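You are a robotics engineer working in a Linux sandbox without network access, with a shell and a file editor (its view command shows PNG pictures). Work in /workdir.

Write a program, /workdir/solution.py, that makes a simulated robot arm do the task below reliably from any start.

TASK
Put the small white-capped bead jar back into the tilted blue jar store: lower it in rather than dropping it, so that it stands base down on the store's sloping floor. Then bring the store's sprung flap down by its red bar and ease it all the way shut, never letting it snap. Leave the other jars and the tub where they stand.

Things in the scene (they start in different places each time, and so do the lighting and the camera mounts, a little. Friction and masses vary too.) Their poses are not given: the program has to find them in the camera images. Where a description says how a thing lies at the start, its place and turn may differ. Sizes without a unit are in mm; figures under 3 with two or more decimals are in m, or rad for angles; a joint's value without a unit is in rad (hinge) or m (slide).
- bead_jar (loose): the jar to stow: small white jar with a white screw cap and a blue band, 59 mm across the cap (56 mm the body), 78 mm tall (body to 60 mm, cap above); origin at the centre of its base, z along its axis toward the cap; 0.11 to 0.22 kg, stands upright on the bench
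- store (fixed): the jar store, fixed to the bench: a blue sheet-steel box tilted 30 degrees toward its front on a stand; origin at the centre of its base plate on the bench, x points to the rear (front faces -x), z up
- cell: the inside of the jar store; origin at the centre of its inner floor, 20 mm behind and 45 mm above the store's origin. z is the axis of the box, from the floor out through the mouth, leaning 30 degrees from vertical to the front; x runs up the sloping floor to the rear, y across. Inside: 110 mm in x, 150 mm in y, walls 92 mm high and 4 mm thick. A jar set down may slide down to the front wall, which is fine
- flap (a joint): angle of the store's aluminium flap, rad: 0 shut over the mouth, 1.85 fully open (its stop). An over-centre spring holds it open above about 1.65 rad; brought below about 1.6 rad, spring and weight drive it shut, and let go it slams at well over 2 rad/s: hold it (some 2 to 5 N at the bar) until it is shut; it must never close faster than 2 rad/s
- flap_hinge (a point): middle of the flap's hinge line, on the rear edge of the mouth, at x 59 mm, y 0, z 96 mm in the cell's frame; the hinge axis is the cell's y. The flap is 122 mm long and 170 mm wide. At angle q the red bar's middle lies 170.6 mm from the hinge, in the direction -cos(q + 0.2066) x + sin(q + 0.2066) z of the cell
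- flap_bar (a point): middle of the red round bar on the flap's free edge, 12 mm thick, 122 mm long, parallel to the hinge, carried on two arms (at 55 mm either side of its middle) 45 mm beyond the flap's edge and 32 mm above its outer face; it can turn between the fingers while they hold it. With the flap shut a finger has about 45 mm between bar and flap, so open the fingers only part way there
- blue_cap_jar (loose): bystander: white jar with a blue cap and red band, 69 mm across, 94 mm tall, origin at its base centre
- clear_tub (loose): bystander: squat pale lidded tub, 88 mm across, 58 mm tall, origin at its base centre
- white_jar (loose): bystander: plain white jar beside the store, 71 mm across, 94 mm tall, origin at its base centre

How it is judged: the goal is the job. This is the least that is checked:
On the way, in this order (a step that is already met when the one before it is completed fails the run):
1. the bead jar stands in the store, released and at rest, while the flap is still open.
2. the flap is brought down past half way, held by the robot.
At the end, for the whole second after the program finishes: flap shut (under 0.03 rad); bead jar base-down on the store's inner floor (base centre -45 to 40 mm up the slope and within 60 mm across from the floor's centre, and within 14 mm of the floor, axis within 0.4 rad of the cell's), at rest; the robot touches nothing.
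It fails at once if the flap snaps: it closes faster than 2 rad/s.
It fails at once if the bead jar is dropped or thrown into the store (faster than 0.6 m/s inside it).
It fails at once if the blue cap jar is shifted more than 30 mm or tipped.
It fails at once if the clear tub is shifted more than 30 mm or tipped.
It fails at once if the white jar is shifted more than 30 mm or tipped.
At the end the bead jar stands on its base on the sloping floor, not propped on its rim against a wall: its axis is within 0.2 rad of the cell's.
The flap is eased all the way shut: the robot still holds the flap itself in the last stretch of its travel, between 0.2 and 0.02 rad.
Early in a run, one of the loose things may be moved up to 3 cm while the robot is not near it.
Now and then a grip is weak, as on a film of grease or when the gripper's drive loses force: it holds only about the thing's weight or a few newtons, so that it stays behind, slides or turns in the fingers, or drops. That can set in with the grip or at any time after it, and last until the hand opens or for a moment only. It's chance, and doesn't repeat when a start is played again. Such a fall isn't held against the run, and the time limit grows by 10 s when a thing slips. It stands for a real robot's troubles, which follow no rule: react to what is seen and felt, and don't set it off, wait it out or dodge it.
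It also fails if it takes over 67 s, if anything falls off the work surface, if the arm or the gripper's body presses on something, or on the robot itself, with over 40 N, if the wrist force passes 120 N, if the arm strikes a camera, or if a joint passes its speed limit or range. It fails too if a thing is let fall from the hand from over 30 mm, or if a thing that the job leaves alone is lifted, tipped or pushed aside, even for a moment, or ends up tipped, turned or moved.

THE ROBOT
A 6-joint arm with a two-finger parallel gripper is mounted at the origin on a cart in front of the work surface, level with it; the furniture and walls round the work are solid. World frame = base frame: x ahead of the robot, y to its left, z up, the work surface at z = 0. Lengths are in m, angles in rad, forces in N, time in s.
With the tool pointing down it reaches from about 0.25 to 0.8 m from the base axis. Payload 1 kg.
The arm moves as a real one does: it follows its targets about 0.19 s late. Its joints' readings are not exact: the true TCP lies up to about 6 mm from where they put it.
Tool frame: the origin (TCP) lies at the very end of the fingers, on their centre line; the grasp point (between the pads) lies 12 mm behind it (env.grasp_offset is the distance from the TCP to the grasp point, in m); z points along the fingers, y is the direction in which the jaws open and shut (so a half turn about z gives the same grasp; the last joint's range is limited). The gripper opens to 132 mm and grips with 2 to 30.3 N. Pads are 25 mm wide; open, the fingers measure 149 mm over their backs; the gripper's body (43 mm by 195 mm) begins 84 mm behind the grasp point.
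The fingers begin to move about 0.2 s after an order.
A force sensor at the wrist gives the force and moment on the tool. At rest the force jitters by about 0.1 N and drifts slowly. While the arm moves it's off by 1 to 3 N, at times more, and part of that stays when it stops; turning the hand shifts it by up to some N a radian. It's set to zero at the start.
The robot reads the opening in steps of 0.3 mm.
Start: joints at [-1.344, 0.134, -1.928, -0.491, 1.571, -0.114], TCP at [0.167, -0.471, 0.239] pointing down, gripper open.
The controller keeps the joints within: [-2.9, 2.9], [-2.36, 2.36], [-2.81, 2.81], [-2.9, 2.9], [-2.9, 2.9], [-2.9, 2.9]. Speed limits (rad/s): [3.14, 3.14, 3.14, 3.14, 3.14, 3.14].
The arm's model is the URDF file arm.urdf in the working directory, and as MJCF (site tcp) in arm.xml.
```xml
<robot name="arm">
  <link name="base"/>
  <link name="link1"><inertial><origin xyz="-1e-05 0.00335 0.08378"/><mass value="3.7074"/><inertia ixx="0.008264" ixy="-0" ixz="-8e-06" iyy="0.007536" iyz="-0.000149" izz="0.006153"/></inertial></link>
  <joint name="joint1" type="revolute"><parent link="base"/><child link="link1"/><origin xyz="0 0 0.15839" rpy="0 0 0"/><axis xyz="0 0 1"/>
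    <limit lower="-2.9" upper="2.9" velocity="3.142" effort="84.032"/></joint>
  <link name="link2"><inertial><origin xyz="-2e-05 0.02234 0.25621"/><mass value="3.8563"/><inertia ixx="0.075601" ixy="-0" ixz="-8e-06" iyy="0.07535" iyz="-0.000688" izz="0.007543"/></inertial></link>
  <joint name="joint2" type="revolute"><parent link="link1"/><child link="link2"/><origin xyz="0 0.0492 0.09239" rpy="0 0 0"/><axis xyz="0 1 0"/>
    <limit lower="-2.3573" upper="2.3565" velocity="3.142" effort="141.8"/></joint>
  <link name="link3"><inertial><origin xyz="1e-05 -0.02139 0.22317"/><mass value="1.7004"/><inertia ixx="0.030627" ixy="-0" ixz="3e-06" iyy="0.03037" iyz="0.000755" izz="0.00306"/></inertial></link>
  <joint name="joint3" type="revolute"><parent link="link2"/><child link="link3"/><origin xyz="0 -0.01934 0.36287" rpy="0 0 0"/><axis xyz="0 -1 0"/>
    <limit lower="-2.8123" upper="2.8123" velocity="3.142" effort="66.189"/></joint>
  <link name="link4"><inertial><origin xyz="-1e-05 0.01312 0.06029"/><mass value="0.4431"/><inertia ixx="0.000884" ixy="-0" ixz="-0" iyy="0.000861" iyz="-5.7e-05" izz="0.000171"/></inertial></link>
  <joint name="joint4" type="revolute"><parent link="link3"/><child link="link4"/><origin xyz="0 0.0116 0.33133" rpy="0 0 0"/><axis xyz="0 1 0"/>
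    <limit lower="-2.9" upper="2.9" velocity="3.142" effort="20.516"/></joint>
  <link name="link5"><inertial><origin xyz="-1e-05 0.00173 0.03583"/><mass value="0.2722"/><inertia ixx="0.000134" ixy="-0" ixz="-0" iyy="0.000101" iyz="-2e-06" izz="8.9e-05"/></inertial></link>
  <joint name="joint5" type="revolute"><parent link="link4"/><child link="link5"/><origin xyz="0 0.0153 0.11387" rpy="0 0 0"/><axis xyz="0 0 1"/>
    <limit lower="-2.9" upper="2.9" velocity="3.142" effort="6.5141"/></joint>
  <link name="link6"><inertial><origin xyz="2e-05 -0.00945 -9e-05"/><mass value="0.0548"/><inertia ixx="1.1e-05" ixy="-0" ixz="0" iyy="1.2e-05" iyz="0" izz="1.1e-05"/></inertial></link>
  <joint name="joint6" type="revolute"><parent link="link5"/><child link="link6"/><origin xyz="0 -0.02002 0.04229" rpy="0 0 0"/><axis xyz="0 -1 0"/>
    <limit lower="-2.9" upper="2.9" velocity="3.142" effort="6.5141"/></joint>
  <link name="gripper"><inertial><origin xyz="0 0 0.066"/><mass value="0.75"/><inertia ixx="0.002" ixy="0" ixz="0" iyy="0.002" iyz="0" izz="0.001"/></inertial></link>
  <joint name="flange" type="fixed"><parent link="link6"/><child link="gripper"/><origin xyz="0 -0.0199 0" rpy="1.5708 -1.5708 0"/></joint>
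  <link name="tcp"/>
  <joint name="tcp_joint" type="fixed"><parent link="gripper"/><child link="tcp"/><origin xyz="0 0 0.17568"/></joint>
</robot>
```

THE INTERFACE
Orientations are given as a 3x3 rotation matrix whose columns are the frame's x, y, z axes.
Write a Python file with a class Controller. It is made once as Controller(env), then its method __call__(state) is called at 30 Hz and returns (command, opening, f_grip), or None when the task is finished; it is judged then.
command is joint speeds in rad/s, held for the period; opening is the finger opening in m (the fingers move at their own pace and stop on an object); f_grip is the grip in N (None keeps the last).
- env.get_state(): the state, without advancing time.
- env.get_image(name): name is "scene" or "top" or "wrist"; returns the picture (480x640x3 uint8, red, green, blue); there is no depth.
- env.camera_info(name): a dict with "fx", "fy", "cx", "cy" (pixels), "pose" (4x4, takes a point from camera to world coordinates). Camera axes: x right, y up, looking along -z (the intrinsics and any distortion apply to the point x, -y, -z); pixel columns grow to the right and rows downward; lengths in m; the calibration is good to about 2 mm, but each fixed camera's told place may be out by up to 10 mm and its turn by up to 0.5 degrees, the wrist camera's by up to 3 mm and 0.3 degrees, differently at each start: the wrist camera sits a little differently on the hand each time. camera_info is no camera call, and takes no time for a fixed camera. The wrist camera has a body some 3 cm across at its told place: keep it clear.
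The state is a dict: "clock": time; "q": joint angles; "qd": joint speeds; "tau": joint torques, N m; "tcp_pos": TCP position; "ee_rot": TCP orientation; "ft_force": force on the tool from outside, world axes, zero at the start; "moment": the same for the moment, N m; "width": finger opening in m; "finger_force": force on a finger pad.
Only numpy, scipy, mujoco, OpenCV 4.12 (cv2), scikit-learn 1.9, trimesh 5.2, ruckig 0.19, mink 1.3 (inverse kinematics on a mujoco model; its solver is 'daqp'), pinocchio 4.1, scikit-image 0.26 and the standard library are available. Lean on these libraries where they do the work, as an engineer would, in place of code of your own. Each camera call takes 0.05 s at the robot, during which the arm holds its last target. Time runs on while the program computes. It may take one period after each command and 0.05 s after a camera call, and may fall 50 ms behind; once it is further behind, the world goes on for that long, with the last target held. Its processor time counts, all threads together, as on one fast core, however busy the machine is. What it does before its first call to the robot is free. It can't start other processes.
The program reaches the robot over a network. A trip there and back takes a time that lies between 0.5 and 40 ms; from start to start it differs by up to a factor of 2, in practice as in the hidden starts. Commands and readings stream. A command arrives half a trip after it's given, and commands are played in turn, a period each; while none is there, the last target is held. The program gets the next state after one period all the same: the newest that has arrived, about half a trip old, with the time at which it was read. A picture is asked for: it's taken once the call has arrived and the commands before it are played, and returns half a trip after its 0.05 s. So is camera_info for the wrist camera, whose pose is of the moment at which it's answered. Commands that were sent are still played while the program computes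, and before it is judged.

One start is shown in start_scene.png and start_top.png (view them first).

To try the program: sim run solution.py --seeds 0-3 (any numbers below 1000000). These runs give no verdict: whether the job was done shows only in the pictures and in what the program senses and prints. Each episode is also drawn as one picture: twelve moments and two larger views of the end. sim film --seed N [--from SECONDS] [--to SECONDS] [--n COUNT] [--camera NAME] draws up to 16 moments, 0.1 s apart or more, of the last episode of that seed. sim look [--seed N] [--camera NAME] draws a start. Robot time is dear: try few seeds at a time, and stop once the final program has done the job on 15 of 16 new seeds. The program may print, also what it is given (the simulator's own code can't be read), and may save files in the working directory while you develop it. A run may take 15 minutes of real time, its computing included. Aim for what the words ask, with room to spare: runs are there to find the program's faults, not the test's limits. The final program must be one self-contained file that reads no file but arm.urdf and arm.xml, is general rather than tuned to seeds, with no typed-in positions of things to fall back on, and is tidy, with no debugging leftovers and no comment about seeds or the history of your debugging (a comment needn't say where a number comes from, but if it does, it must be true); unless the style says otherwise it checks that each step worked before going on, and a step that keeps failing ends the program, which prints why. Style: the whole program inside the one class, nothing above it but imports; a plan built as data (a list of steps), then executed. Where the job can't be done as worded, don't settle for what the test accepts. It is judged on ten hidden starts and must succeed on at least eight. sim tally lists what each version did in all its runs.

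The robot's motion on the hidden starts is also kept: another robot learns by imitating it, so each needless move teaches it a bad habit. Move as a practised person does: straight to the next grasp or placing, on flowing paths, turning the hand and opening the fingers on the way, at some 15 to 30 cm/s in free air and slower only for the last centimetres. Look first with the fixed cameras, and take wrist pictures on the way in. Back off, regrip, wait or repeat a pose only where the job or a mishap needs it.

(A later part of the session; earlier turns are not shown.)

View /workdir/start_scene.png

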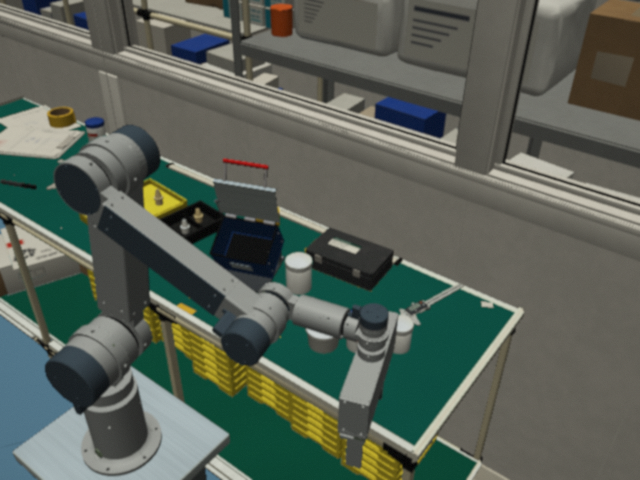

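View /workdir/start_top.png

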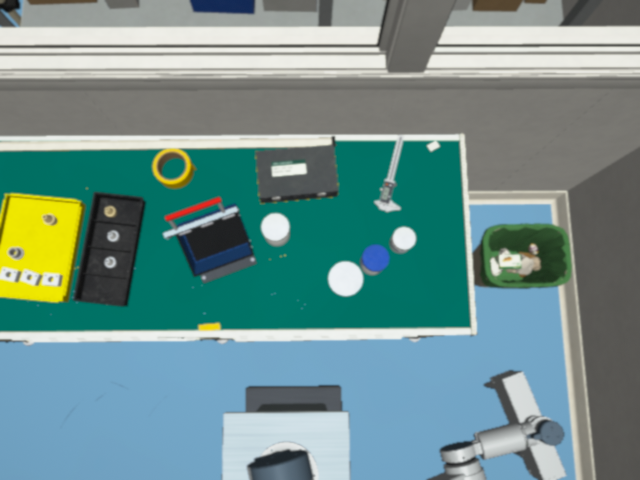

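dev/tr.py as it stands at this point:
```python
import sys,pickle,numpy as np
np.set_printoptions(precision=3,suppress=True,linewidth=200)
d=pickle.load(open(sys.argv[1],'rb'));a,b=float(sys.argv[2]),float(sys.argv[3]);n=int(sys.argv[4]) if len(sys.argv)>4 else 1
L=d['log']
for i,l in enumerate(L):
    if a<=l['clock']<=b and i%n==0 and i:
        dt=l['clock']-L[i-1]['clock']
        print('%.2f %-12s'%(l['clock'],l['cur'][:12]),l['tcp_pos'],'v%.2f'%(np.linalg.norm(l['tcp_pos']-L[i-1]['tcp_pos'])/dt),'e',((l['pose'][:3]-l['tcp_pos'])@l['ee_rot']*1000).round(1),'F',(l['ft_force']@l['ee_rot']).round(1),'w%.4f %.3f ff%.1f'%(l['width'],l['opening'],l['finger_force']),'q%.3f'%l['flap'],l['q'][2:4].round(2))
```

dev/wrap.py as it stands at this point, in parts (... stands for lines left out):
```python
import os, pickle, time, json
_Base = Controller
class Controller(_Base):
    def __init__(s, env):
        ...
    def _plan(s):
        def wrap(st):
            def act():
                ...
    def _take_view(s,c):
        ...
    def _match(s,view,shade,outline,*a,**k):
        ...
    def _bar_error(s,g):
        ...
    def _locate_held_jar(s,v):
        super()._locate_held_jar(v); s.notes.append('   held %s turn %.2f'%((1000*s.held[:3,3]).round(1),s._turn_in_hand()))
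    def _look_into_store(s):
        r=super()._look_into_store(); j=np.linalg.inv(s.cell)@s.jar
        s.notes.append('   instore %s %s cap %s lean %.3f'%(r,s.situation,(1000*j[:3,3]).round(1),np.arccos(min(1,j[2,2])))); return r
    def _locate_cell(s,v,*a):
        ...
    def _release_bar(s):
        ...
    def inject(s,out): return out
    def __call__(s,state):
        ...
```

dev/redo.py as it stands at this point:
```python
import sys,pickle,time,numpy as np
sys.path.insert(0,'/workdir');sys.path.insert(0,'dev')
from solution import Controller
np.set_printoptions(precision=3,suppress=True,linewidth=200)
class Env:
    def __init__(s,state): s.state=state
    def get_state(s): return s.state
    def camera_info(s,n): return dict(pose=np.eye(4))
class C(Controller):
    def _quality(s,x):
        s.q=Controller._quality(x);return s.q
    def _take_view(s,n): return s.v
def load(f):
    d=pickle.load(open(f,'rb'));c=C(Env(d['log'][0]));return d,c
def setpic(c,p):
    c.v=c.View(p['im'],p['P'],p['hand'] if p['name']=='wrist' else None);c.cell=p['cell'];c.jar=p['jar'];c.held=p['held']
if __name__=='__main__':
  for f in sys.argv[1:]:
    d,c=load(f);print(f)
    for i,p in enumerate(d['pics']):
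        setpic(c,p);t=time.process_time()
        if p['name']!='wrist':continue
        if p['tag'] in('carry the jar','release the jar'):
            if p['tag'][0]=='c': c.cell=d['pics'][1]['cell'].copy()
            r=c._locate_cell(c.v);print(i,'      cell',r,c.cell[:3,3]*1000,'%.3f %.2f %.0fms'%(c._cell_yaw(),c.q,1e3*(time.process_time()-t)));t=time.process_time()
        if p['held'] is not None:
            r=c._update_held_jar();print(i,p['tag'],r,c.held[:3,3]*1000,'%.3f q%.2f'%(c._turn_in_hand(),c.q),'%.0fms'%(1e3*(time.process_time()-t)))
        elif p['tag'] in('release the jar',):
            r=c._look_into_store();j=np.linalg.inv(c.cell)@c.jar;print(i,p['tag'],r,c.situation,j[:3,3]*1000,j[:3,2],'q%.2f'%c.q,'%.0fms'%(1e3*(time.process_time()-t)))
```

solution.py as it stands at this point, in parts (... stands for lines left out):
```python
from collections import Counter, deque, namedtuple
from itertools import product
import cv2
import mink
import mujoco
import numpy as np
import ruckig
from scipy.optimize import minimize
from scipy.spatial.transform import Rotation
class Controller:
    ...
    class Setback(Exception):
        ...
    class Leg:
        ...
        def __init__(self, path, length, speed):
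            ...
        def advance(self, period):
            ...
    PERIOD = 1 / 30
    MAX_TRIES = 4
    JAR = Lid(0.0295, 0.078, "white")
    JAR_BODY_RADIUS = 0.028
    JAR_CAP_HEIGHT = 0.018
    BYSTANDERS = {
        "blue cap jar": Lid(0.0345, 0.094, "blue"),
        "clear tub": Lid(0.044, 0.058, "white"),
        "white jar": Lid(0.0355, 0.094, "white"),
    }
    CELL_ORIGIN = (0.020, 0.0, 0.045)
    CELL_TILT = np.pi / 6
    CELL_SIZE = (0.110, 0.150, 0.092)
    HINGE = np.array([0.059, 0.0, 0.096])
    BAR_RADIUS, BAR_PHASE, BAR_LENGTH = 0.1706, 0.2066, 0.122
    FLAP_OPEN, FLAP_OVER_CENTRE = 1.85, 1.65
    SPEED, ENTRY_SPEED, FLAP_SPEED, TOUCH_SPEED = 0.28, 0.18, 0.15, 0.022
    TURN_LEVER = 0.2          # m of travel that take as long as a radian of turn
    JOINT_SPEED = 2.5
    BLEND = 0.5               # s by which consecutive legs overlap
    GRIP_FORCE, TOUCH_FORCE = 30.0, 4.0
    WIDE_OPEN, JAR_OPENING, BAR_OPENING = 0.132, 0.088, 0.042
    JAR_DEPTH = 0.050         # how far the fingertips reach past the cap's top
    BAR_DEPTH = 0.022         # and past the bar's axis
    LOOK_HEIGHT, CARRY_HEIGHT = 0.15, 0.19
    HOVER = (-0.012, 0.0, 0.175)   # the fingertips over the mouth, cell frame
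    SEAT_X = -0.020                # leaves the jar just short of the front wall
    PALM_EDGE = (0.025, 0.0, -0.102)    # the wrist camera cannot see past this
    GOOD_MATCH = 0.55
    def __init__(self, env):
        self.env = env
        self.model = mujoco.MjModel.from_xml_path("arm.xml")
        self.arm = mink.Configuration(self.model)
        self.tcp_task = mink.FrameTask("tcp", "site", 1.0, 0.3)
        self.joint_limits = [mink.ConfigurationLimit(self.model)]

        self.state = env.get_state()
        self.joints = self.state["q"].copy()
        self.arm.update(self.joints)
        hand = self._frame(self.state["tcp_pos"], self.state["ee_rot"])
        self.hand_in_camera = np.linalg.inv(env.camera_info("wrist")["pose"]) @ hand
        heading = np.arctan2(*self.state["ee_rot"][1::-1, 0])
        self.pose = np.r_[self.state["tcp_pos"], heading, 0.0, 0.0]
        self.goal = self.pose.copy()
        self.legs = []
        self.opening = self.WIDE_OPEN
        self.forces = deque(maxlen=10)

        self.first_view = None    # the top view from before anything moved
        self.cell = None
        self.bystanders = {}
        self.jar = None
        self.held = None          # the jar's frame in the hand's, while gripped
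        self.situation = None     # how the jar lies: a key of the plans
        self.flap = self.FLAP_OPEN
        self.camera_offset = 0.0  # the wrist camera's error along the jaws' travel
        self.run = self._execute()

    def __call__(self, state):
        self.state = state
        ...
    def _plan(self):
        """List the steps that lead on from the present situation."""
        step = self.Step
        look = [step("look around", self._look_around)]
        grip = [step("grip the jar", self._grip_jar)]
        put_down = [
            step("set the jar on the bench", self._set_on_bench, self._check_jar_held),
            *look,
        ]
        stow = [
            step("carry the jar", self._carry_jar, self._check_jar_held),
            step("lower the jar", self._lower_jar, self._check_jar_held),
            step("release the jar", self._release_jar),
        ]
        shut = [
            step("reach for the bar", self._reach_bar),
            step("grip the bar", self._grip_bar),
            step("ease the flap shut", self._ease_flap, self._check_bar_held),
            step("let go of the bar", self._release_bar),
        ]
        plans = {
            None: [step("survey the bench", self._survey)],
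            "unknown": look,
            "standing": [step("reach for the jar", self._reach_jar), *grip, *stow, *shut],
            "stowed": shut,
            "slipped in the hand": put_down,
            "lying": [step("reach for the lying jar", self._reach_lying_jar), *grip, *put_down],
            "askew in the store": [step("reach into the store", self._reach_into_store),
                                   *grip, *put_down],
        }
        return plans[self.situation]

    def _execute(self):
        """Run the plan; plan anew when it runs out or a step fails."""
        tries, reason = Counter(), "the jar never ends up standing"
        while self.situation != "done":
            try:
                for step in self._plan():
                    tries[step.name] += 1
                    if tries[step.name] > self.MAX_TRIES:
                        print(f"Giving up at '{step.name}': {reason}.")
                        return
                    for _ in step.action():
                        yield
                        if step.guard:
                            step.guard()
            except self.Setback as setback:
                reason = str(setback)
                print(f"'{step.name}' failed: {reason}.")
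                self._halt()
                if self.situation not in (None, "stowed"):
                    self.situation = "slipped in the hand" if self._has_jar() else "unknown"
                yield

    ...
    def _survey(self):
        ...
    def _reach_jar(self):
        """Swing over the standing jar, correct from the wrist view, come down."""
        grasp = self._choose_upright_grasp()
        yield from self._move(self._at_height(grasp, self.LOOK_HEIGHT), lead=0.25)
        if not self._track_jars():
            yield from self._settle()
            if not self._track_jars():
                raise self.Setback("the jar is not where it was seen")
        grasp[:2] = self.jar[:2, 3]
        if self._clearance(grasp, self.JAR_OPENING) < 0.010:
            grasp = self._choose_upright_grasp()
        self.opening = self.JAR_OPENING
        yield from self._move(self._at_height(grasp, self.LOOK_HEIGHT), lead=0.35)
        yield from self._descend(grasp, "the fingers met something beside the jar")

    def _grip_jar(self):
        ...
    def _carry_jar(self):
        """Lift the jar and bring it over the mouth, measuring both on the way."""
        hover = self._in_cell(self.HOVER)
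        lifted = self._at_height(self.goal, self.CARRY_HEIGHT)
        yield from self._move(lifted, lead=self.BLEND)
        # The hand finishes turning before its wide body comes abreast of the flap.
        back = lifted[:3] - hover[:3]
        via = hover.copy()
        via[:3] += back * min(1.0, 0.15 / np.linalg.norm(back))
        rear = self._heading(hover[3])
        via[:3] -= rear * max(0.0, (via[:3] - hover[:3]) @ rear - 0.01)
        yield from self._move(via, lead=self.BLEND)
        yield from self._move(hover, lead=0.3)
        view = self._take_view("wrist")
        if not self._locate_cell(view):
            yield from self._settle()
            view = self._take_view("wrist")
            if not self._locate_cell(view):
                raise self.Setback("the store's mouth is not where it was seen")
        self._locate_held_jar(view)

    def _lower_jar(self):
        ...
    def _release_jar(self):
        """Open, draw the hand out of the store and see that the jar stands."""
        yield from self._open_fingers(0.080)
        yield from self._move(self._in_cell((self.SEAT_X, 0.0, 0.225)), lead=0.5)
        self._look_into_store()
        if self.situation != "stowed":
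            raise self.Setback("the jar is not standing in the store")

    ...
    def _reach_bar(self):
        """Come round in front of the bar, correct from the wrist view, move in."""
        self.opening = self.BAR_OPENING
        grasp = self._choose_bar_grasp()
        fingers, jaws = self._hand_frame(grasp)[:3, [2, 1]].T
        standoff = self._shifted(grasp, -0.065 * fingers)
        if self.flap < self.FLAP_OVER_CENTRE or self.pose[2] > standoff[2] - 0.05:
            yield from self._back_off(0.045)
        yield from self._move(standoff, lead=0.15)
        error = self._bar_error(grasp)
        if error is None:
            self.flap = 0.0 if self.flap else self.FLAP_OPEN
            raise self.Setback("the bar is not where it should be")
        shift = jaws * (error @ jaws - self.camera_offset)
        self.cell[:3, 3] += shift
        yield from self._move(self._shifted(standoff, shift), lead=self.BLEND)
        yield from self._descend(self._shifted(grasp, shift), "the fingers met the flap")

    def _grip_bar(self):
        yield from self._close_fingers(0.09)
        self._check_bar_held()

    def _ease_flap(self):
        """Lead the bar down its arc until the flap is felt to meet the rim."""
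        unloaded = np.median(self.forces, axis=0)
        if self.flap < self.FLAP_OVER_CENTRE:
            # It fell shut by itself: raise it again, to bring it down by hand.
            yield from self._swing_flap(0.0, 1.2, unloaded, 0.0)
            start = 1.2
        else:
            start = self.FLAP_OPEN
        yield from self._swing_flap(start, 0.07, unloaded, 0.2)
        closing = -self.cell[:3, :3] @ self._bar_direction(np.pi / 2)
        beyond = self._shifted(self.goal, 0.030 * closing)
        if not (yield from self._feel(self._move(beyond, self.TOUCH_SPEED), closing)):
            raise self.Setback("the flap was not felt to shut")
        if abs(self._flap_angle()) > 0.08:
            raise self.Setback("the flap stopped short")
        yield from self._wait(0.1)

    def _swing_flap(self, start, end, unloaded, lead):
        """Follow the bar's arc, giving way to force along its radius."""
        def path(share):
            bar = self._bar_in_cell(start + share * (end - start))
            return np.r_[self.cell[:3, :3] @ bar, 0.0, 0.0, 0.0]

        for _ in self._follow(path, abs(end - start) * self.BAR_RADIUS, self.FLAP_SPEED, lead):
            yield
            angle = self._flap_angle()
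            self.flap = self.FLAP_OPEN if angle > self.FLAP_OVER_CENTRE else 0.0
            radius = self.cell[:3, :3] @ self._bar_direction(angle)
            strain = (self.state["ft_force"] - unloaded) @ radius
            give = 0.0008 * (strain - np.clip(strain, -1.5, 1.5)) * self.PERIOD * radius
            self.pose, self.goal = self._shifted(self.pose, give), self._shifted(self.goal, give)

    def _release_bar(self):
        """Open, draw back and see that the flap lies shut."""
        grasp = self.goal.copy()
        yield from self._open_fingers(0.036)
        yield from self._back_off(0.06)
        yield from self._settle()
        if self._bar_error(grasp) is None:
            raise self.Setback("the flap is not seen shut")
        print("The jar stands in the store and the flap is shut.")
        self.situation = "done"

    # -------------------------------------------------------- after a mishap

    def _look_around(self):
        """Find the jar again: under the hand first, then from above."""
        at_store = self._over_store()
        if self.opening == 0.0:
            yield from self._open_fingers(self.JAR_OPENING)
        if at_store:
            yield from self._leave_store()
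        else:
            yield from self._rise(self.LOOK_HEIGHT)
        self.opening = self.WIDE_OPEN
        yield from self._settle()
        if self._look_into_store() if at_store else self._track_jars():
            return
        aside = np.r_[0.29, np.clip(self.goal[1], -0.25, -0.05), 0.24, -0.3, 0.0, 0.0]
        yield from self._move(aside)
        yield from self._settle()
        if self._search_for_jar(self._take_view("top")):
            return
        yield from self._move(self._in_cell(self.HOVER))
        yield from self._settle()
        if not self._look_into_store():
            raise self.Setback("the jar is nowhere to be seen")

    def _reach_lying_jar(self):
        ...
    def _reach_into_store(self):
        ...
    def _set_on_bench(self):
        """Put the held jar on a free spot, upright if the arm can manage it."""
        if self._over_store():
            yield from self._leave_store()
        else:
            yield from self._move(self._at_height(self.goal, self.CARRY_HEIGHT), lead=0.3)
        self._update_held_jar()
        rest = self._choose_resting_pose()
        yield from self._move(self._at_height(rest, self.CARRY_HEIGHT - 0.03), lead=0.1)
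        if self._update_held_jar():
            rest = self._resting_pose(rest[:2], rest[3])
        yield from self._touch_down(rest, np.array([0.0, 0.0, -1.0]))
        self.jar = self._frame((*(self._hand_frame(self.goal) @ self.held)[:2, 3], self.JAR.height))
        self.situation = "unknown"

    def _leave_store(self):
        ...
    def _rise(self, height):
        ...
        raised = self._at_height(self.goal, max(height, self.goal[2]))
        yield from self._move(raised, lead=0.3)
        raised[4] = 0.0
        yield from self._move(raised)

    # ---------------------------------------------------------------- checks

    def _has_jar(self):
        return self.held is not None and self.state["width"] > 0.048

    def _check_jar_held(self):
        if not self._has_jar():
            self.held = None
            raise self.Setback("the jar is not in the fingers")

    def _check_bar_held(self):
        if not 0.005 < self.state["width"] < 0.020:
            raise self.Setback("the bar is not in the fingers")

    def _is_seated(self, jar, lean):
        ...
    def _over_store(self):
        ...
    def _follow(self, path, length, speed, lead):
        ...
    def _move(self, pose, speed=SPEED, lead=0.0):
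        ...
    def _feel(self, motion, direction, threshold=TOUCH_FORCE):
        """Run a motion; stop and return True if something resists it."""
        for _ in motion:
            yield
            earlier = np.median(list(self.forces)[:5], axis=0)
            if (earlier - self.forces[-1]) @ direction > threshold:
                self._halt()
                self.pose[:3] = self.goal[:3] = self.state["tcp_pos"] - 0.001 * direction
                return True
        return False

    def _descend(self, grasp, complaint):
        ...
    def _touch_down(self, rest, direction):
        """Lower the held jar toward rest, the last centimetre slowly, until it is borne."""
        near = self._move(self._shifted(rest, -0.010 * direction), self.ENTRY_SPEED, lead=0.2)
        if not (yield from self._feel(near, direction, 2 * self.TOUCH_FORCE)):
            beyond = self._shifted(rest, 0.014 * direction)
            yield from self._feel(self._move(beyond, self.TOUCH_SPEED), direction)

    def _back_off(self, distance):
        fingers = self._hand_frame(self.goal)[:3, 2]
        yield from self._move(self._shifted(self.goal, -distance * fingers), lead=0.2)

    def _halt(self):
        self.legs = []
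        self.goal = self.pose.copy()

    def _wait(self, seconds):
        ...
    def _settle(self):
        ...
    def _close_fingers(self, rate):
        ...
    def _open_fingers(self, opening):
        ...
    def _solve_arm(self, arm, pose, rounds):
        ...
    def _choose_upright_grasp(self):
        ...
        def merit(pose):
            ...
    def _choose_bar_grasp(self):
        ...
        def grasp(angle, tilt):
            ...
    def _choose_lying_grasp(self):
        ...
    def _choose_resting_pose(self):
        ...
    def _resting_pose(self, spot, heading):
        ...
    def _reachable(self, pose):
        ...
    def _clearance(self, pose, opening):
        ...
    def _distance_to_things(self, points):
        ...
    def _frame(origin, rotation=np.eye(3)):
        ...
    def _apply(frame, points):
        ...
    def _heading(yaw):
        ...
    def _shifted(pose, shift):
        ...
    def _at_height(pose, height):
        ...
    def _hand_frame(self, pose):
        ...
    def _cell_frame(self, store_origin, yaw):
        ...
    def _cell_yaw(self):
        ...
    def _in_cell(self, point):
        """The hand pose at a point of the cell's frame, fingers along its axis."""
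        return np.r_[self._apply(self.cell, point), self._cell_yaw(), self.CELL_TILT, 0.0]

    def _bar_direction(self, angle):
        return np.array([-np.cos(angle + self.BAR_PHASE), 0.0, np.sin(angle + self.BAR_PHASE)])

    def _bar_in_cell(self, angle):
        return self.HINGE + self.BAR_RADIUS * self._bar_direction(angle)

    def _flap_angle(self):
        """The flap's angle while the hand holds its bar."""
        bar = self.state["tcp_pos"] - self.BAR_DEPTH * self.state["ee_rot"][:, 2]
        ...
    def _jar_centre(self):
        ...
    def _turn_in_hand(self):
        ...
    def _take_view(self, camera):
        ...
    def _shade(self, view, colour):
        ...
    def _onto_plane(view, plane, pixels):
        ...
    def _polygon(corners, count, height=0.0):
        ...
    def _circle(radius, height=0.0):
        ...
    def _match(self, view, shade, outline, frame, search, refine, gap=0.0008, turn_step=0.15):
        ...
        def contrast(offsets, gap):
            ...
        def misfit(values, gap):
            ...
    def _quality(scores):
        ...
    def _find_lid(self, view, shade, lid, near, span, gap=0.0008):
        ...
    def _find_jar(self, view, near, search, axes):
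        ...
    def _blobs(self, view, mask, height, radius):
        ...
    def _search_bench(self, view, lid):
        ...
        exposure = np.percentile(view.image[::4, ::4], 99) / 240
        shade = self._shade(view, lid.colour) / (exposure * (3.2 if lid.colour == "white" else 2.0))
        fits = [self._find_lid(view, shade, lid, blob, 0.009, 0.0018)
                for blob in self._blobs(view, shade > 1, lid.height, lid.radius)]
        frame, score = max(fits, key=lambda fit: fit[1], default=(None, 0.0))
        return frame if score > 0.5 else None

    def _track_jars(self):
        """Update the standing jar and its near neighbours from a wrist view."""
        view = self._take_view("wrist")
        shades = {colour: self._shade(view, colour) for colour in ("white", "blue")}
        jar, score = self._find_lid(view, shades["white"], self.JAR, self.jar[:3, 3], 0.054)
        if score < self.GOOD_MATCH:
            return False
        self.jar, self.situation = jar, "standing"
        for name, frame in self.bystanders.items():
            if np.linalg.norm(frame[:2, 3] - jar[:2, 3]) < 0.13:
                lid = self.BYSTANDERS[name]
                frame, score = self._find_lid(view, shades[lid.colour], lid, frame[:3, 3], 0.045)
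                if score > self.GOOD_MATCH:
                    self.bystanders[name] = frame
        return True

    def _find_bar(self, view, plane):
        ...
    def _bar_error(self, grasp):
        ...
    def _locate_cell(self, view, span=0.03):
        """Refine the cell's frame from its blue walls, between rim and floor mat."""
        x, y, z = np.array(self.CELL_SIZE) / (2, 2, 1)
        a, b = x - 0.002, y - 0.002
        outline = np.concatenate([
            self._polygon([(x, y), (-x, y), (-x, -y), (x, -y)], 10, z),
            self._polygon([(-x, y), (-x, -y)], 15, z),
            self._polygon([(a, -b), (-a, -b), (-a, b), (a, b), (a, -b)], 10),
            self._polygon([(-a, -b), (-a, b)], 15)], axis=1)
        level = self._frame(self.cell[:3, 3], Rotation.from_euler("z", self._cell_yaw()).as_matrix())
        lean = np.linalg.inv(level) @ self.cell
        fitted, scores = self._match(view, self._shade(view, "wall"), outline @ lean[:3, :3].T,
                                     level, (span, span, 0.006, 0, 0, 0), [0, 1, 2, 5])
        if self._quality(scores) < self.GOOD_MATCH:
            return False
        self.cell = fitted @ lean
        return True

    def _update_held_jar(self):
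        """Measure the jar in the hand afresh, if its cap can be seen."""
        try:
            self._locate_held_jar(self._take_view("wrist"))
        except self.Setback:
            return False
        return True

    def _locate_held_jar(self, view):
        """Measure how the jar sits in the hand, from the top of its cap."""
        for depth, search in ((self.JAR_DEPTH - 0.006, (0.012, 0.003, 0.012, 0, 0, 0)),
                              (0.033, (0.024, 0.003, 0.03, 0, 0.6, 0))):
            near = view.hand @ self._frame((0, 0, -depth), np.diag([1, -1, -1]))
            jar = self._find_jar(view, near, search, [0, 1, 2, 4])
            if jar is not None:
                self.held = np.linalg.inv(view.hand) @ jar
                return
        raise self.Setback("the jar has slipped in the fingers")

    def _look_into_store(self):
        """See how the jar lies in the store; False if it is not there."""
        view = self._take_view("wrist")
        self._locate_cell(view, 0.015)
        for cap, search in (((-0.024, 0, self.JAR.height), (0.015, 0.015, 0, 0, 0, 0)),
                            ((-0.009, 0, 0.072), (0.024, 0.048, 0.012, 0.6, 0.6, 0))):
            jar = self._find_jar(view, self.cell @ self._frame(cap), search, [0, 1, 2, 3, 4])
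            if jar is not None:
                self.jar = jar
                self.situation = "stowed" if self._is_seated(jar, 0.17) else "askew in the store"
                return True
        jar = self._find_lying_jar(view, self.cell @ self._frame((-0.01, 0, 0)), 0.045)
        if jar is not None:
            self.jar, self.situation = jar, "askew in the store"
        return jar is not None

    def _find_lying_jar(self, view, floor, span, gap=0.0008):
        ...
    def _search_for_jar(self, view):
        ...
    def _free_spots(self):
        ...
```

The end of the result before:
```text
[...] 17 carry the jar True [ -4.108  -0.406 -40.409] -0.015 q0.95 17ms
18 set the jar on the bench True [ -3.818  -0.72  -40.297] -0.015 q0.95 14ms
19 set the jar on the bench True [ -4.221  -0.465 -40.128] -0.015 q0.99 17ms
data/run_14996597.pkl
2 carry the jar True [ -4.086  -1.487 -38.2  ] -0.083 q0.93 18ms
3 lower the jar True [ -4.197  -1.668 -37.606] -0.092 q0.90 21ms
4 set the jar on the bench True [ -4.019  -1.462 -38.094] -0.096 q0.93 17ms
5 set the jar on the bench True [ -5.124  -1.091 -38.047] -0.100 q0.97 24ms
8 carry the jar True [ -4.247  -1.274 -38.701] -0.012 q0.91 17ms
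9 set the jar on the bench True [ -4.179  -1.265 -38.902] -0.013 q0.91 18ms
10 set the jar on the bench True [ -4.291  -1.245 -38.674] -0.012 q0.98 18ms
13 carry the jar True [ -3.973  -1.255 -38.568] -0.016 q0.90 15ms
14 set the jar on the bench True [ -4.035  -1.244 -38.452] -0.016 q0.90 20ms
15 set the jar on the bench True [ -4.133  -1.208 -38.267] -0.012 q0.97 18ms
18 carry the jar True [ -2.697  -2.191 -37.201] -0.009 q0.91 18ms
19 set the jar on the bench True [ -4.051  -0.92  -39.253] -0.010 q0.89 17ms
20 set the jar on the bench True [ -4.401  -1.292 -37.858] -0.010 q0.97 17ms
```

```bash
cd /workdir; python - <<'E'
s=open('solution.py').read()
def rep(a,b,n=1):
    global s
    assert s.count(a)>=1,a
    s=s.replace(a,b)
rep("(span, span, 0.006, 0, 0, 0)","(span, span, 0.012, 0, 0, 0)")
rep('''        view = self._take_view("wrist")
        if not self._locate_cell(view):
            yield from self._settle()
            view = self._take_view("wrist")
            if not self._locate_cell(view):
                raise self.Setback("the store's mouth is not where it was seen")
        self._locate_held_jar(view)
''','''        yield from self._look(lambda view: self._locate_cell(view) and self._locate_held_jar(view),
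                              "the store's mouth and the held jar cannot both be made out")
''')
rep('''        if not self._track_jars():
            yield from self._settle()
            if not self._track_jars():
                raise self.Setback("the jar is not where it was seen")
''','''        yield from self._look(self._track_jars, "the jar is not where it was seen")
''')
rep('''        view = self._take_view("wrist")
        self._locate_held_jar(view)
        if not self._is_seated(view.hand @ self.held, 0.25):
''','''        view = self._take_view("wrist")
        self._locate_held_jar(view)
        if not self._is_seated(view.hand @ self.held, 0.25):
''')
rep('''        self._look_into_store()
        if self.situation != "stowed":
            raise self.Setback("the jar is not standing in the store")
''','''        yield from self._look(lambda view: self._locate_jar_in_store(view)
                              and self.situation == "stowed", "the jar is not standing in the store")
''')
rep('''        if self._look_into_store() if at_store else self._track_jars():
            return
''','''        find = self._locate_jar_in_store if at_store else self._track_jars
        if find(self._take_view("wrist")):
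            return
''')
rep("if not self._look_into_store():",'if not self._locate_jar_in_store(self._take_view("wrist")):')
rep('''    def _look_into_store(self):
        """See how the jar lies in the store; False if it is not there."""
        view = self._take_view("wrist")
''','''    def _locate_jar_in_store(self, view):
        """See how the jar lies in the store; False if it is not there."""
''')
rep('''    def _track_jars(self):
        """Update the standing jar and its near neighbours from a wrist view."""
        view = self._take_view("wrist")
''','''    def _track_jars(self, view):
        """Update the standing jar and its near neighbours from a wrist view."""
''')
rep('''    def _update_held_jar(self):
        """Measure the jar in the hand afresh, if its cap can be seen."""
        try:
            self._locate_held_jar(self._take_view("wrist"))
        except self.Setback:
            return False
        return True

''','')
rep('''"""Measure how the jar sits in the hand, from the top of its cap."""''','''"""Measure how the jar sits in the hand; False if its cap is not seen."""''')
rep('''                return
        raise self.Setback("the jar has slipped in the fingers")
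''','''                return True
        return False
''')
rep("self._update_held_jar()",'self._locate_held_jar(self._take_view("wrist"))')
rep('''    def _has_jar(self):''','''    def _look(self, find, complaint):
        """Run find on a wrist view taken in passing; failing that, on one taken at rest."""
        if not find(self._take_view("wrist")):
            yield from self._settle()
            if not find(self._take_view("wrist")):
                raise self.Setback(complaint)

    def _has_jar(self):''')
open('solution.py','w').write(s)
s=open('dev/wrap.py').read()
rep("super()._locate_held_jar(v); s.notes.append('   held %s turn %.2f'%((1000*s.held[:3,3]).round(1),s._turn_in_hand()))","r=super()._locate_held_jar(v); s.notes.append('   held %s %s turn %.2f'%(r,(1000*s.held[:3,3]).round(1),s._turn_in_hand())); return r")
rep("def _look_into_store(s):","def _locate_jar_in_store(s,v):");rep("super()._look_into_store()","super()._locate_jar_in_store(v)")
open('dev/wrap.py','w').write(s)
s=open('dev/redo.py').read()
rep("c._update_held_jar()","c._locate_held_jar(c.v)");rep("c._look_into_store()","c._locate_jar_in_store(c.v)")
open('dev/redo.py','w').write(s)
E
cat solution.py dev/wrap.py > dev/t.py; sim run dev/t.py --seeds 5-8
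```

```text
seed 5: ran (17.14 s)
  peaks (forces smoothed over 0.04 s; joint_speed as a share of its limit): {'wrist_N': 29.55, 'joint_speed': 0.46}
  printed:
    The jar stands in the store and the flap is shut.
    0.00 survey the bench
    0.00 reach for the jar
    2.74 grip the jar
    3.14 carry the jar
       cell True [0.609 0.239 0.039] yaw 0.46 shift [ 1.5  6.4 -6.2] dyaw 0.011 score 0.95
       held True [ -1.   -0.6 -40.3] turn -0.02
    5.71 lower the jar
       held True [ -0.9  -0.5 -40.4] turn -0.03
    7.36 release the jar
       cell True [0.608 0.238 0.04 ] yaw 0.47 shift [-1.3 -1.   1.1] dyaw -0.003 score 0.85
       instore True stowed cap [-25.3  -1.   78.4] lean 0.027
    8.38 reach for the bar
       bar err [ 4.4 -0.7 -0. ]
    10.69 grip the bar
    11.29 ease the flap shut
    14.53 let go of the bar
       shut at -0.003 tilt 0.70
       bar err [ 4.6 -0.2  0. ]
    data/run_15127337.pkl
seed 6: ran (17.62 s)
  peaks (forces smoothed over 0.04 s; joint_speed as a share of its limit): {'wrist_N': 24.99, 'joint_speed': 0.47}
  printed:
    The jar stands in the store and the flap is shut.
    0.00 survey the bench
    0.00 reach for the jar
    3.04 grip the jar
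    3.48 carry the jar
       cell True [0.606 0.203 0.041] yaw 0.53 shift [ 1.4  1.6 -4.3] dyaw -0.003 score 0.95
       held True [ -2.5  -0.4 -42.5] turn -0.02
    6.11 lower the jar
       held True [ -2.7  -0.3 -42.3] turn -0.03
    7.87 release the jar
       cell True [0.607 0.205 0.04 ] yaw 0.53 shift [ 0.3  1.9 -1. ] dyaw -0.002 score 0.88
       instore True stowed cap [-25.1  -2.9  78.5] lean 0.027
    8.88 reach for the bar
       bar err [ 1.8 -2.7  0. ]
    11.19 grip the bar
    11.79 ease the flap shut
    14.99 let go of the bar
       shut at -0.006 tilt 0.70
       bar err [ 1.5 -0.3  0. ]
    data/run_15129129.pkl
seed 7: ran (17.32 s)
  peaks (forces smoothed over 0.04 s; joint_speed as a share of its limit): {'wrist_N': 25.07, 'joint_speed': 0.46}
  printed:
    The jar stands in the store and the flap is shut.
    0.00 survey the bench
    0.00 reach for the jar
    2.91 grip the jar
    3.34 carry the jar
       cell True [0.612 0.207 0.039] yaw 0.44 shift [ 1.   5.1 -6.1] dyaw -0.003 score 0.96
       held True [ -3.6  -2.2 -41.6] turn -0.01
    5.84 lower the jar
       held True [ -3.6  -2.2 -41.5] turn -0.02
    7.57 release the jar
       cell True [0.613 0.206 0.038] yaw 0.44 shift [ 0.4 -0.1 -0.9] dyaw -0.002 score 0.85
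       instore True stowed cap [-25.7  -1.9  77.9] lean 0.012
    8.58 reach for the bar
       bar err [ 2.9 -4.8 -0. ]
    10.89 grip the bar
    11.49 ease the flap shut
    14.69 let go of the bar
       shut at -0.005 tilt 0.70
       bar err [ 2.9 -2.  -0. ]
    data/run_15127276.pkl
seed 8: ran (17.47 s)
  peaks (forces smoothed over 0.04 s; joint_speed as a share of its limit): {'wrist_N': 21.49, 'joint_speed': 0.48}
  printed:
    The jar stands in the store and the flap is shut.
    0.00 survey the bench
    0.00 reach for the jar
    3.01 grip the jar
    3.44 carry the jar
       cell True [0.588 0.23  0.038] yaw 0.77 shift [-2.9 10.  -6.7] dyaw 0.003 score 0.95
       held True [ -3.5  -2.3 -40.4] turn -0.01
    5.84 lower the jar
       held True [ -3.3  -2.3 -41. ] turn -0.02
    7.56 release the jar
       cell True [0.587 0.228 0.041] yaw 0.77 shift [-1.4 -2.5  2.4] dyaw -0.003 score 0.87
       instore True stowed cap [-25.1  -1.3  78.4] lean 0.020
    8.57 reach for the bar
       bar err [ 4.3 -4.4 -0. ]
    10.92 grip the bar
    11.52 ease the flap shut
    14.85 let go of the bar
       shut at -0.006 tilt 0.80
       bar err [ 3.7 -1.7 -0. ]
    data/run_15127998.pkl
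seed 5 drawn, picture: /workdir/pics/film_15_5.png
seed 6 drawn, picture: /workdir/pics/film_15_6.png
seed 7 drawn, picture: /workdir/pics/film_15_7.png
seed 8 drawn, picture: /workdir/pics/film_15_8.png
4 run
```

```bash
cd /workdir; cat > dev/sum.py <<'E'
import sys,pickle,numpy as np
for f in sys.argv[1:]:
    d=pickle.load(open(f,'rb'));L=d['log'];o={}
    for l in L: o[l['cur']]=max(o.get(l['cur'],0),np.linalg.norm(l['ft_force']))
    E=[l for l in L if l['cur']=='ease the flap shut']
    w=min(np.diff([l['flap'] for l in E])/np.diff([l['clock'] for l in E])) if len(E)>2 else 0
    print(f[9:17],{k.split()[0]+k.split()[-1][0]:round(float(v)) for k,v in o.items()},'flap rate %.2f'%w,'q3 %.2f q4 %.2f'%(min(l['q'][2] for l in L),min(l['q'][3] for l in L)))
E
python dev/sum.py data/run_151*; python dev/tr.py data/run_15127337.pkl 11 15 3; sim film --seed 5 --from 9 --to 15.5 --n 12 --camera scene
```

```text
15127276 {'reachj': 2, 'gripj': 4, 'carryj': 4, 'lowerj': 3, 'releasej': 26, 'reachb': 2, 'gripb': 7, 'eases': 26, 'letb': 22} flap rate -0.94 q3 -2.54 q4 -2.38
15127337 {'reachj': 2, 'gripj': 4, 'carryj': 4, 'lowerj': 4, 'releasej': 24, 'reachb': 3, 'gripb': 16, 'eases': 33, 'letb': 22} flap rate -0.94 q3 -2.53 q4 -2.37
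15127998 {'reachj': 3, 'gripj': 3, 'carryj': 5, 'lowerj': 4, 'releasej': 22, 'reachb': 3, 'gripb': 12, 'eases': 19, 'letb': 18} flap rate -0.94 q3 -2.53 q4 -2.30
15129129 {'reachj': 2, 'gripj': 2, 'carryj': 4, 'lowerj': 4, 'releasej': 24, 'reachb': 3, 'gripb': 13, 'eases': 26, 'letb': 22} flap rate -0.94 q3 -2.55 q4 -2.34
11.03 grip the bar [0.617 0.243 0.308] v0.00 e [0.1 0.6 1.3] F [ 0.1  1.1 -0.5] w0.0329 0.009 ff0.0 q1.848 [-1.85 -1.38]
11.12 grip the bar [0.617 0.243 0.308] v0.00 e [0.  0.7 1.1] F [ 0.4  1.3 -0.2] w0.0242 0.000 ff0.0 q1.849 [-1.85 -1.38]
11.22 grip the bar [0.617 0.243 0.307] v0.00 e [0.  0.6 0.9] F [ 0.6  1.1 -0.2] w0.0153 0.000 ff0.0 q1.849 [-1.85 -1.38]
11.32 ease the fla [0.617 0.243 0.306] v0.00 e [-0.1 -0.1  0.3] F [ -2.8  21.9 -21.1] w0.0108 0.000 ff29.9 q1.847 [-1.85 -1.38]
11.43 ease the fla [0.617 0.243 0.306] v0.00 e [-0.1  2.7 -2. ] F [ -2.9  22.  -21.1] w0.0108 0.000 ff29.9 q1.847 [-1.85 -1.38]
11.53 ease the fla [0.617 0.243 0.306] v0.00 e [-0.  11.1 -8.1] F [ -1.8  14.8 -17.6] w0.0108 0.000 ff29.9 q1.846 [-1.85 -1.38]
11.62 ease the fla [0.615 0.242 0.306] v0.04 e [  0.   22.  -14.3] F [ 6.  -0.4 -0. ] w0.0108 0.000 ff30.1 q1.834 [-1.86 -1.39]
11.72 ease the fla [0.607 0.238 0.306] v0.11 e [ -0.1  28.3 -15.5] F [ 6.3 -1.1  1.2] w0.0108 0.000 ff30.0 q1.781 [-1.89 -1.4 ]
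11.82 ease the fla [0.596 0.232 0.304] v0.14 e [ -0.2  31.5 -13.8] F [ 7.  -1.   0.8] w0.0108 0.000 ff30.0 q1.706 [-1.93 -1.42]
11.93 ease the fla [0.583 0.226 0.301] v0.15 e [ -0.3  33.2 -11.5] F [ 7.3 -1.2  0.2] w0.0108 0.000 ff30.0 q1.623 [-1.98 -1.45]
12.03 ease the fla [0.571 0.219 0.297] v0.14 e [-0.4 35.1 -8.4] F [ 6.9 -2.1 -1.8] w0.0108 0.000 ff30.3 q1.540 [-2.03 -1.48]
12.12 ease the fla [0.559 0.213 0.291] v0.15 e [-0.5 35.9 -5.5] F [ 7.  -2.1 -0.9] w0.0108 0.000 ff30.0 q1.454 [-2.08 -1.51]
12.22 ease the fla [0.547 0.207 0.284] v0.15 e [-0.6 36.3 -2.8] F [ 7.3 -1.8 -1.6] w0.0108 0.000 ff30.0 q1.367 [-2.13 -1.54]
12.32 ease the fla [0.536 0.201 0.276] v0.15 e [-0.7 36.5 -0. ] F [ 6.9 -0.9 -2.6] w0.0108 0.000 ff30.0 q1.280 [-2.18 -1.58]
12.43 ease the fla [0.526 0.196 0.267] v0.15 e [-0.8 36.4  3.2] F [ 7.6 -0.8  1.3] w0.0108 0.000 ff30.0 q1.193 [-2.22 -1.63]
12.53 ease the fla [0.516 0.191 0.258] v0.14 e [-0.9 36.3  7.3] F [8.5 0.3 3.4] w0.0108 0.000 ff30.0 q1.107 [-2.27 -1.68]
12.62 ease the fla [0.508 0.187 0.248] v0.13 e [-1.1 37.3 10.8] F [ 7.5 -0.2 -2.4] w0.0108 0.000 ff30.0 q1.029 [-2.31 -1.73]
12.72 ease the fla [0.5   0.183 0.237] v0.15 e [-1.2 37.1 13.2] F [ 6.7  2.2 -9.6] w0.0108 0.000 ff30.0 q0.945 [-2.34 -1.79]
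12.82 ease the fla [0.493 0.179 0.224] v0.16 e [-1.2 35.9 15.1] F [  6.6   5.1 -13.1] w0.0108 0.000 ff30.0 q0.856 [-2.37 -1.85]
12.93 ease the fla [0.486 0.176 0.209] v0.16 e [-1.3 33.9 16.9] F [ 7.2  4.6 -9.3] w0.0108 0.000 ff30.0 q0.763 [-2.4  -1.92]
13.03 ease the fla [0.481 0.173 0.195] v0.15 e [-1.2 32.  19.1] F [ 6.6  3.1 -4.1] w0.0108 0.000 ff30.0 q0.673 [-2.42 -1.98]
13.12 ease the fla [0.477 0.171 0.181] v0.15 e [-1.3 30.2 21.6] F [ 6.7  2.2 -1.7] w0.0108 0.000 ff30.0 q0.586 [-2.43 -2.05]
13.22 ease the fla [0.475 0.17  0.166] v0.15 e [-1.2 28.  23.8] F [ 6.5  3.  -2.4] w0.0108 0.000 ff30.0 q0.497 [-2.44 -2.11]
13.32 ease the fla [0.473 0.169 0.151] v0.16 e [-1.2 25.2 25.6] F [ 7.9 -0.1 -0.1] w0.0108 0.000 ff30.0 q0.406 [-2.44 -2.17]
13.43 ease the fla [0.472 0.168 0.135] v0.16 e [-1.1 20.2 25.6] F [ 9.5  0.3 -0.4] w0.0108 0.000 ff30.0 q0.314 [-2.44 -2.23]
13.53 ease the fla [0.472 0.168 0.12 ] v0.15 e [-1.  13.3 19.6] F [ 6.7  2.3 -1.7] w0.0108 0.000 ff30.0 q0.224 [-2.43 -2.28]
13.62 ease the fla [0.473 0.169 0.107] v0.11 e [-0.8  7.3 11.9] F [ 3.1  1.9 -0.5] w0.0108 0.000 ff30.0 q0.151 [-2.41 -2.31]
13.72 ease the fla [0.474 0.17  0.1  ] v0.06 e [-0.8  4.2  7.5] F [ 0.7  1.4 -0.3] w0.0108 0.000 ff30.0 q0.107 [-2.4  -2.33]
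13.82 ease the fla [0.475 0.17  0.096] v0.03 e [-0.7  3.1  5.9] F [ 1.7  2.7 -1. ] w0.0108 0.000 ff30.0 q0.083 [-2.39 -2.34]
13.93 ease the fla [0.475 0.17  0.093] v0.03 e [-0.7  2.6  5.5] F [ 2.4  3.3 -1.9] w0.0108 0.000 ff30.0 q0.067 [-2.39 -2.34]
14.03 ease the fla [0.476 0.171 0.091] v0.03 e [-0.6  2.4  5.2] F [ 3.7  4.4 -2. ] w0.0108 0.000 ff30.0 q0.051 [-2.38 -2.35]
14.12 ease the fla [0.476 0.171 0.088] v0.02 e [-0.6  2.2  4.9] F [ 3.5  4.9 -2.3] w0.0108 0.000 ff30.0 q0.037 [-2.38 -2.35]
14.22 ease the fla [0.477 0.171 0.086] v0.02 e [-0.6  2.   4.8] F [ 3.7  4.5 -2.1] w0.0108 0.000 ff30.0 q0.023 [-2.37 -2.36]
14.32 ease the fla [0.477 0.172 0.084] v0.02 e [-0.6  2.   4.8] F [ 4.2  5.  -1.9] w0.0108 0.000 ff30.0 q0.010 [-2.37 -2.36]
14.43 ease the fla [0.478 0.172 0.082] v0.02 e [ 0.  -0.4 -0.9] F [ 3.9  5.3 -9.6] w0.0108 0.000 ff30.0 q-0.002 [-2.36 -2.36]
14.53 let go of th [0.478 0.172 0.082] v0.00 e [-0.  -0.3 -1.1] F [  3.7   6.6 -20. ] w0.0108 0.036 ff30.0 q-0.003 [-2.36 -2.37]
14.62 let go of th [0.478 0.172 0.082] v0.00 e [-0.  -0.3 -1. ] F [  3.2   9.  -18.3] w0.0108 0.036 ff30.0 q-0.003 [-2.36 -2.37]
14.72 let go of th [0.478 0.172 0.082] v0.00 e [-0.  -0.3 -1. ] F [  3.3  10.1 -15.8] w0.0108 0.036 ff30.0 q-0.002 [-2.36 -2.37]
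14.82 let go of th [0.478 0.172 0.082] v0.00 e [ 0.5 -0.5 -1.7] F [ 0.2  1.1 -1. ] w0.0258 0.036 ff0.0 q-0.005 [-2.36 -2.36]
14.93 let go of th [0.478 0.172 0.082] v0.01 e [ 0.4  0.1 -5. ] F [ 0.6  1.2 -0.9] w0.0347 0.036 ff0.0 q-0.002 [-2.36 -2.36]
picture: /workdir/pics/part_1_5.png
```

View /workdir/pics/part_1_5.png

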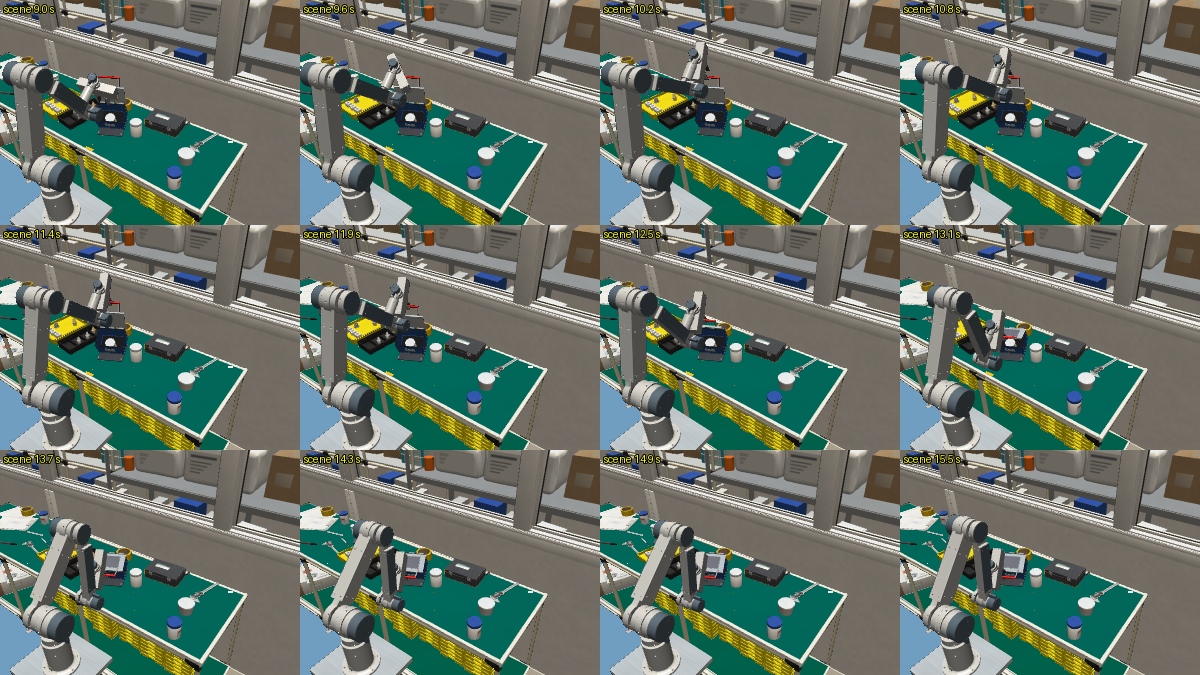

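```bash
cd /workdir; python - <<'E'
s=open('solution.py').read()
def rep(a,b,n=1):
    global s
    assert s.count(a)>=1,a
    s=s.replace(a,b)
rep('''            "stowed": shut,
''','''            "stowed": shut,
            "stowed, bar missed": [step("draw back", self._draw_back), *shut],
''')
rep('''                if self.situation not in (None, "stowed"):
''','''                if self.situation in ("stowed", "stowed, bar missed"):
                    self.situation = "stowed, bar missed"
                elif self.situation is not None:
''')
rep('''        if self.flap < self.FLAP_OVER_CENTRE or self.pose[2] > standoff[2] - 0.05:
            yield from self._back_off(0.045)
''','')
rep('''        self.cell[:3, 3] += shift
''','''        self.cell[:3, 3] += shift
        # Err toward the side on which the flap is free to give.
        shift += self._closing_direction(self.flap) * (0.002 if self.flap else -0.002)
''')
rep('''        yield from self._close_fingers(0.09)
        self._check_bar_held()
''','''        yield from self._close_fingers(0.09)
        if not 0.005 < self.state["width"] < 0.020:
            raise self.Setback("the fingers have not closed on the bar")
''')
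rep('''        if not 0.005 < self.state["width"] < 0.020:
            raise self.Setback("the bar is not in the fingers")''','''        if self.state["width"] < 0.005:
            raise self.Setback("the bar has slipped out of the fingers")''')
a=s.index("        if self.flap < self.FLAP_OVER_CENTRE:\n            # It fell");b=s.index("    def _swing_flap")
s=s[:a]+'''        start = self.flap
        if start == 0.0:
            # It fell shut by itself: raise it again, to bring it down by hand.
            start = 1.2
            yield from self._swing_flap(0.0, start, unloaded, 0.0)
        yield from self._swing_flap(start, 0.06, unloaded, 0.2)
        closing = self._closing_direction(0.0)
        for _ in self._move(self._shifted(self.goal, 0.028 * closing), self.TOUCH_SPEED):
            yield
            if (unloaded - self.state["ft_force"]) @ closing > 7.0 and self._flap_angle() < 0.07:
                self._stop_at_contact(closing)
                return
        raise self.Setback("the flap was not felt to shut")

'''+s[b:]
rep('''        yield from self._open_fingers(0.036)
        yield from self._back_off(0.06)
        yield from self._settle()
''','''        yield from self._draw_back()
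        yield from self._settle()
''')
rep('''    # -------------------------------------------------------- after a mishap
''','''    def _draw_back(self):
        yield from self._open_fingers(0.036)
        fingers = self._hand_frame(self.goal)[:3, 2]
        yield from self._move(self._shifted(self.goal, -0.055 * fingers), lead=0.1)

    # -------------------------------------------------------- after a mishap
''')
rep('''    def _back_off(self, distance):
        fingers = self._hand_frame(self.goal)[:3, 2]
        yield from self._move(self._shifted(self.goal, -distance * fingers), lead=0.2)
''','''    def _stop_at_contact(self, direction):
        """Take back the lead that the target has over the arm, so as not to press."""
        self._halt()
        self.pose[:3] = self.goal[:3] = self.state["tcp_pos"] - 0.001 * direction
''')
rep('''                self._halt()
                self.pose[:3] = self.goal[:3] = self.state["tcp_pos"] - 0.001 * direction
                return True''','''                self._stop_at_contact(direction)
                return True''')
rep('''    def _bar_in_cell(self''','''    def _closing_direction(self, angle):
        return self.cell[:3, :3] @ self._bar_direction(angle - np.pi / 2)

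    def _bar_in_cell(self''')
rep('''        self.held = None
        gripped = self.state["width"]
        self.opening = max(opening, gripped + 0.02)
        for _ in self._wait(1.0):
            yield
            if self.state["width"] > gripped + 0.004:
                return
''','''        """Open to opening, or wider if the fingers hold something wide, until they are off it."""
        self.held = None
        width = self.state["width"]
        pressing = self.state["finger_force"] > 1.0 or self.opening == 0.0
        self.opening = min(max(opening, width + 0.02 * pressing), self.WIDE_OPEN)
        for _ in self._wait(1.0):
            yield
            if self.state["width"] > min(width + 0.004, self.opening - 0.002):
                return
''')
rep('''        if self.opening == 0.0:
            yield from self._open_fingers(self.JAR_OPENING)
''','''        yield from self._open_fingers(self.JAR_OPENING)
''')
open('solution.py','w').write(s)
E
cat > dev/mk.sh <<'E'
# usage: mk.sh name step t0 t1 mode
cat solution.py dev/wrap.py > dev/$1.py
cat >> dev/$1.py <<F
    t_in=None; over=False
    def inject(s,out):
        if s.t_in is None and s.cur=='$2': s.t_in=s.state['clock']
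        if s.t_in is None or s.over: return out
        t=s.state['clock']-s.t_in
        if t>$4 or (t>0 and out[1]>0): s.over=True
        elif t>=$3: return (out[0],$5)
        return out
F
E
bash dev/mk.sh iA 'carry the jar' 0 0.6 '0.064,30'; bash dev/mk.sh iB 'carry the jar' 1.3 1.7 '0.062,30'; bash dev/mk.sh iC 'lower the jar' 0.1 0.5 '0.062,30'; bash dev/mk.sh iD 'carry the jar' 0 99 '0.0,2'
cat > dev/f.sh <<'E'
grep -vE "^ +cell|picture|^[0-9]+ run"
E
(sim run dev/iA.py --seeds 9-9; sim run dev/iB.py --seeds 10-10; sim run dev/iC.py --seeds 11-11; sim run dev/iD.py --seeds 12-12) | bash dev/f.sh
```

```text
seed 9: ran (21.44 s)
  peaks (forces smoothed over 0.04 s; joint_speed as a share of its limit): {'wrist_N': 22.73, 'joint_speed': 0.44}
  printed:
    'carry the jar' failed: the jar is not in the fingers.
    The jar stands in the store and the flap is shut.
    0.00 survey the bench
    0.00 reach for the jar
    3.34 grip the jar
    3.74 carry the jar
    4.71 look around
    5.78 reach for the jar
    7.28 grip the jar
    7.71 carry the jar
       held True [ -2.9  -0.1 -36.2] turn -0.12
    10.21 lower the jar
       held True [ -2.    0.5 -37.8] turn -0.13
    11.97 release the jar
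       instore True stowed cap [-26.   -2.9  77.8] lean 0.005
    12.95 reach for the bar
       bar err [ 2.7  2.1 -0. ]
    15.26 grip the bar
    15.86 ease the flap shut
    18.82 let go of the bar
       shut at 0.019 tilt 0.70
       bar err [4.1 0.8 0. ]
    data/run_15227398.pkl
seed 10: ran (43.03 s, 0.55 s of it while the program computed)
  peaks (forces smoothed over 0.04 s; joint_speed as a share of its limit): {'wrist_N': 14.62, 'joint_speed': 0.54}
  printed:
    'carry the jar' failed: the jar is not in the fingers.
    Giving up at 'grip the jar': the jar is not in the fingers.
    0.00 survey the bench
    0.00 reach for the jar
    2.88 grip the jar
    3.31 carry the jar
    5.34 look around
    8.67 reach for the lying jar
    11.92 grip the jar
    12.35 set the jar on the bench
       held False [-39.   0. -14.] turn 1.57
       held False [-39.   0. -14.] turn 1.57
    15.46 look around
    18.74 reach for the lying jar
    21.97 grip the jar
    22.40 set the jar on the bench
       held False [-39.  -0. -14.] turn 1.57
       held False [-39.  -0. -14.] turn 1.57
    25.31 look around
    28.60 reach for the lying jar
    31.85 grip the jar
    32.28 set the jar on the bench
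       held False [-39.   0. -14.] turn 1.57
       held False [-39.   0. -14.] turn 1.57
    35.23 look around
    38.51 reach for the lying jar
    data/run_15260090.pkl
seed 11: ran (30.34 s, 3.06 s of it while the program computed)
  peaks (forces smoothed over 0.04 s; joint_speed as a share of its limit): {'wrist_N': 3.05, 'joint_speed': 0.56}
  printed:
    'lower the jar' failed: the jar is not in the fingers.
    'look around' failed: the jar is nowhere to be seen.
    'look around' failed: the jar is nowhere to be seen.
    'look around' failed: the jar is nowhere to be seen.
    'look around' failed: the jar is nowhere to be seen.
    Giving up at 'look around': the jar is nowhere to be seen.
    0.00 survey the bench
    0.00 reach for the jar
    3.59 grip the jar
    4.03 carry the jar
       held True [ -2.8  -0.6 -39.1] turn -0.01
    5.89 lower the jar
    6.74 look around
       instore False unknown cap [ -53.5 -281.1   77.4] lean 0.524
       instore False unknown cap [ -54.5 -280.9   77.9] lean 0.524
    13.24 look around
       instore False unknown cap [ -54.4 -281.    77.8] lean 0.524
       instore False unknown cap [ -54.4 -281.1   78.1] lean 0.524
    18.52 look around
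       instore False unknown cap [ -54.2 -281.    77.8] lean 0.524
       instore False unknown cap [ -54.5 -281.    78.2] lean 0.524
    23.77 look around
       instore False unknown cap [ -54.3 -281.    77.8] lean 0.524
       instore False unknown cap [ -54.3 -281.1   78. ] lean 0.524
    data/run_15287861.pkl
seed 12: ran (17.47 s)
  peaks (forces smoothed over 0.04 s; joint_speed as a share of its limit): {'wrist_N': 23.66, 'joint_speed': 0.45}
  printed:
    The jar stands in the store and the flap is shut.
    0.00 survey the bench
    0.00 reach for the jar
    3.01 grip the jar
    3.44 carry the jar
       held True [  2.7  -1.4 -42.4] turn -0.13
    5.91 lower the jar
       held True [  2.6  -1.3 -43.4] turn -0.14
    7.76 release the jar
       instore True stowed cap [-25.9   0.1  78.1] lean 0.012
    8.78 reach for the bar
       bar err [ 4.5 -2.5  0. ]
    11.08 grip the bar
    11.68 ease the flap shut
    14.85 let go of the bar
       shut at -0.006 tilt 0.60
       bar err [ 4.5 -1.4  0. ]
    data/run_15302675.pkl
```

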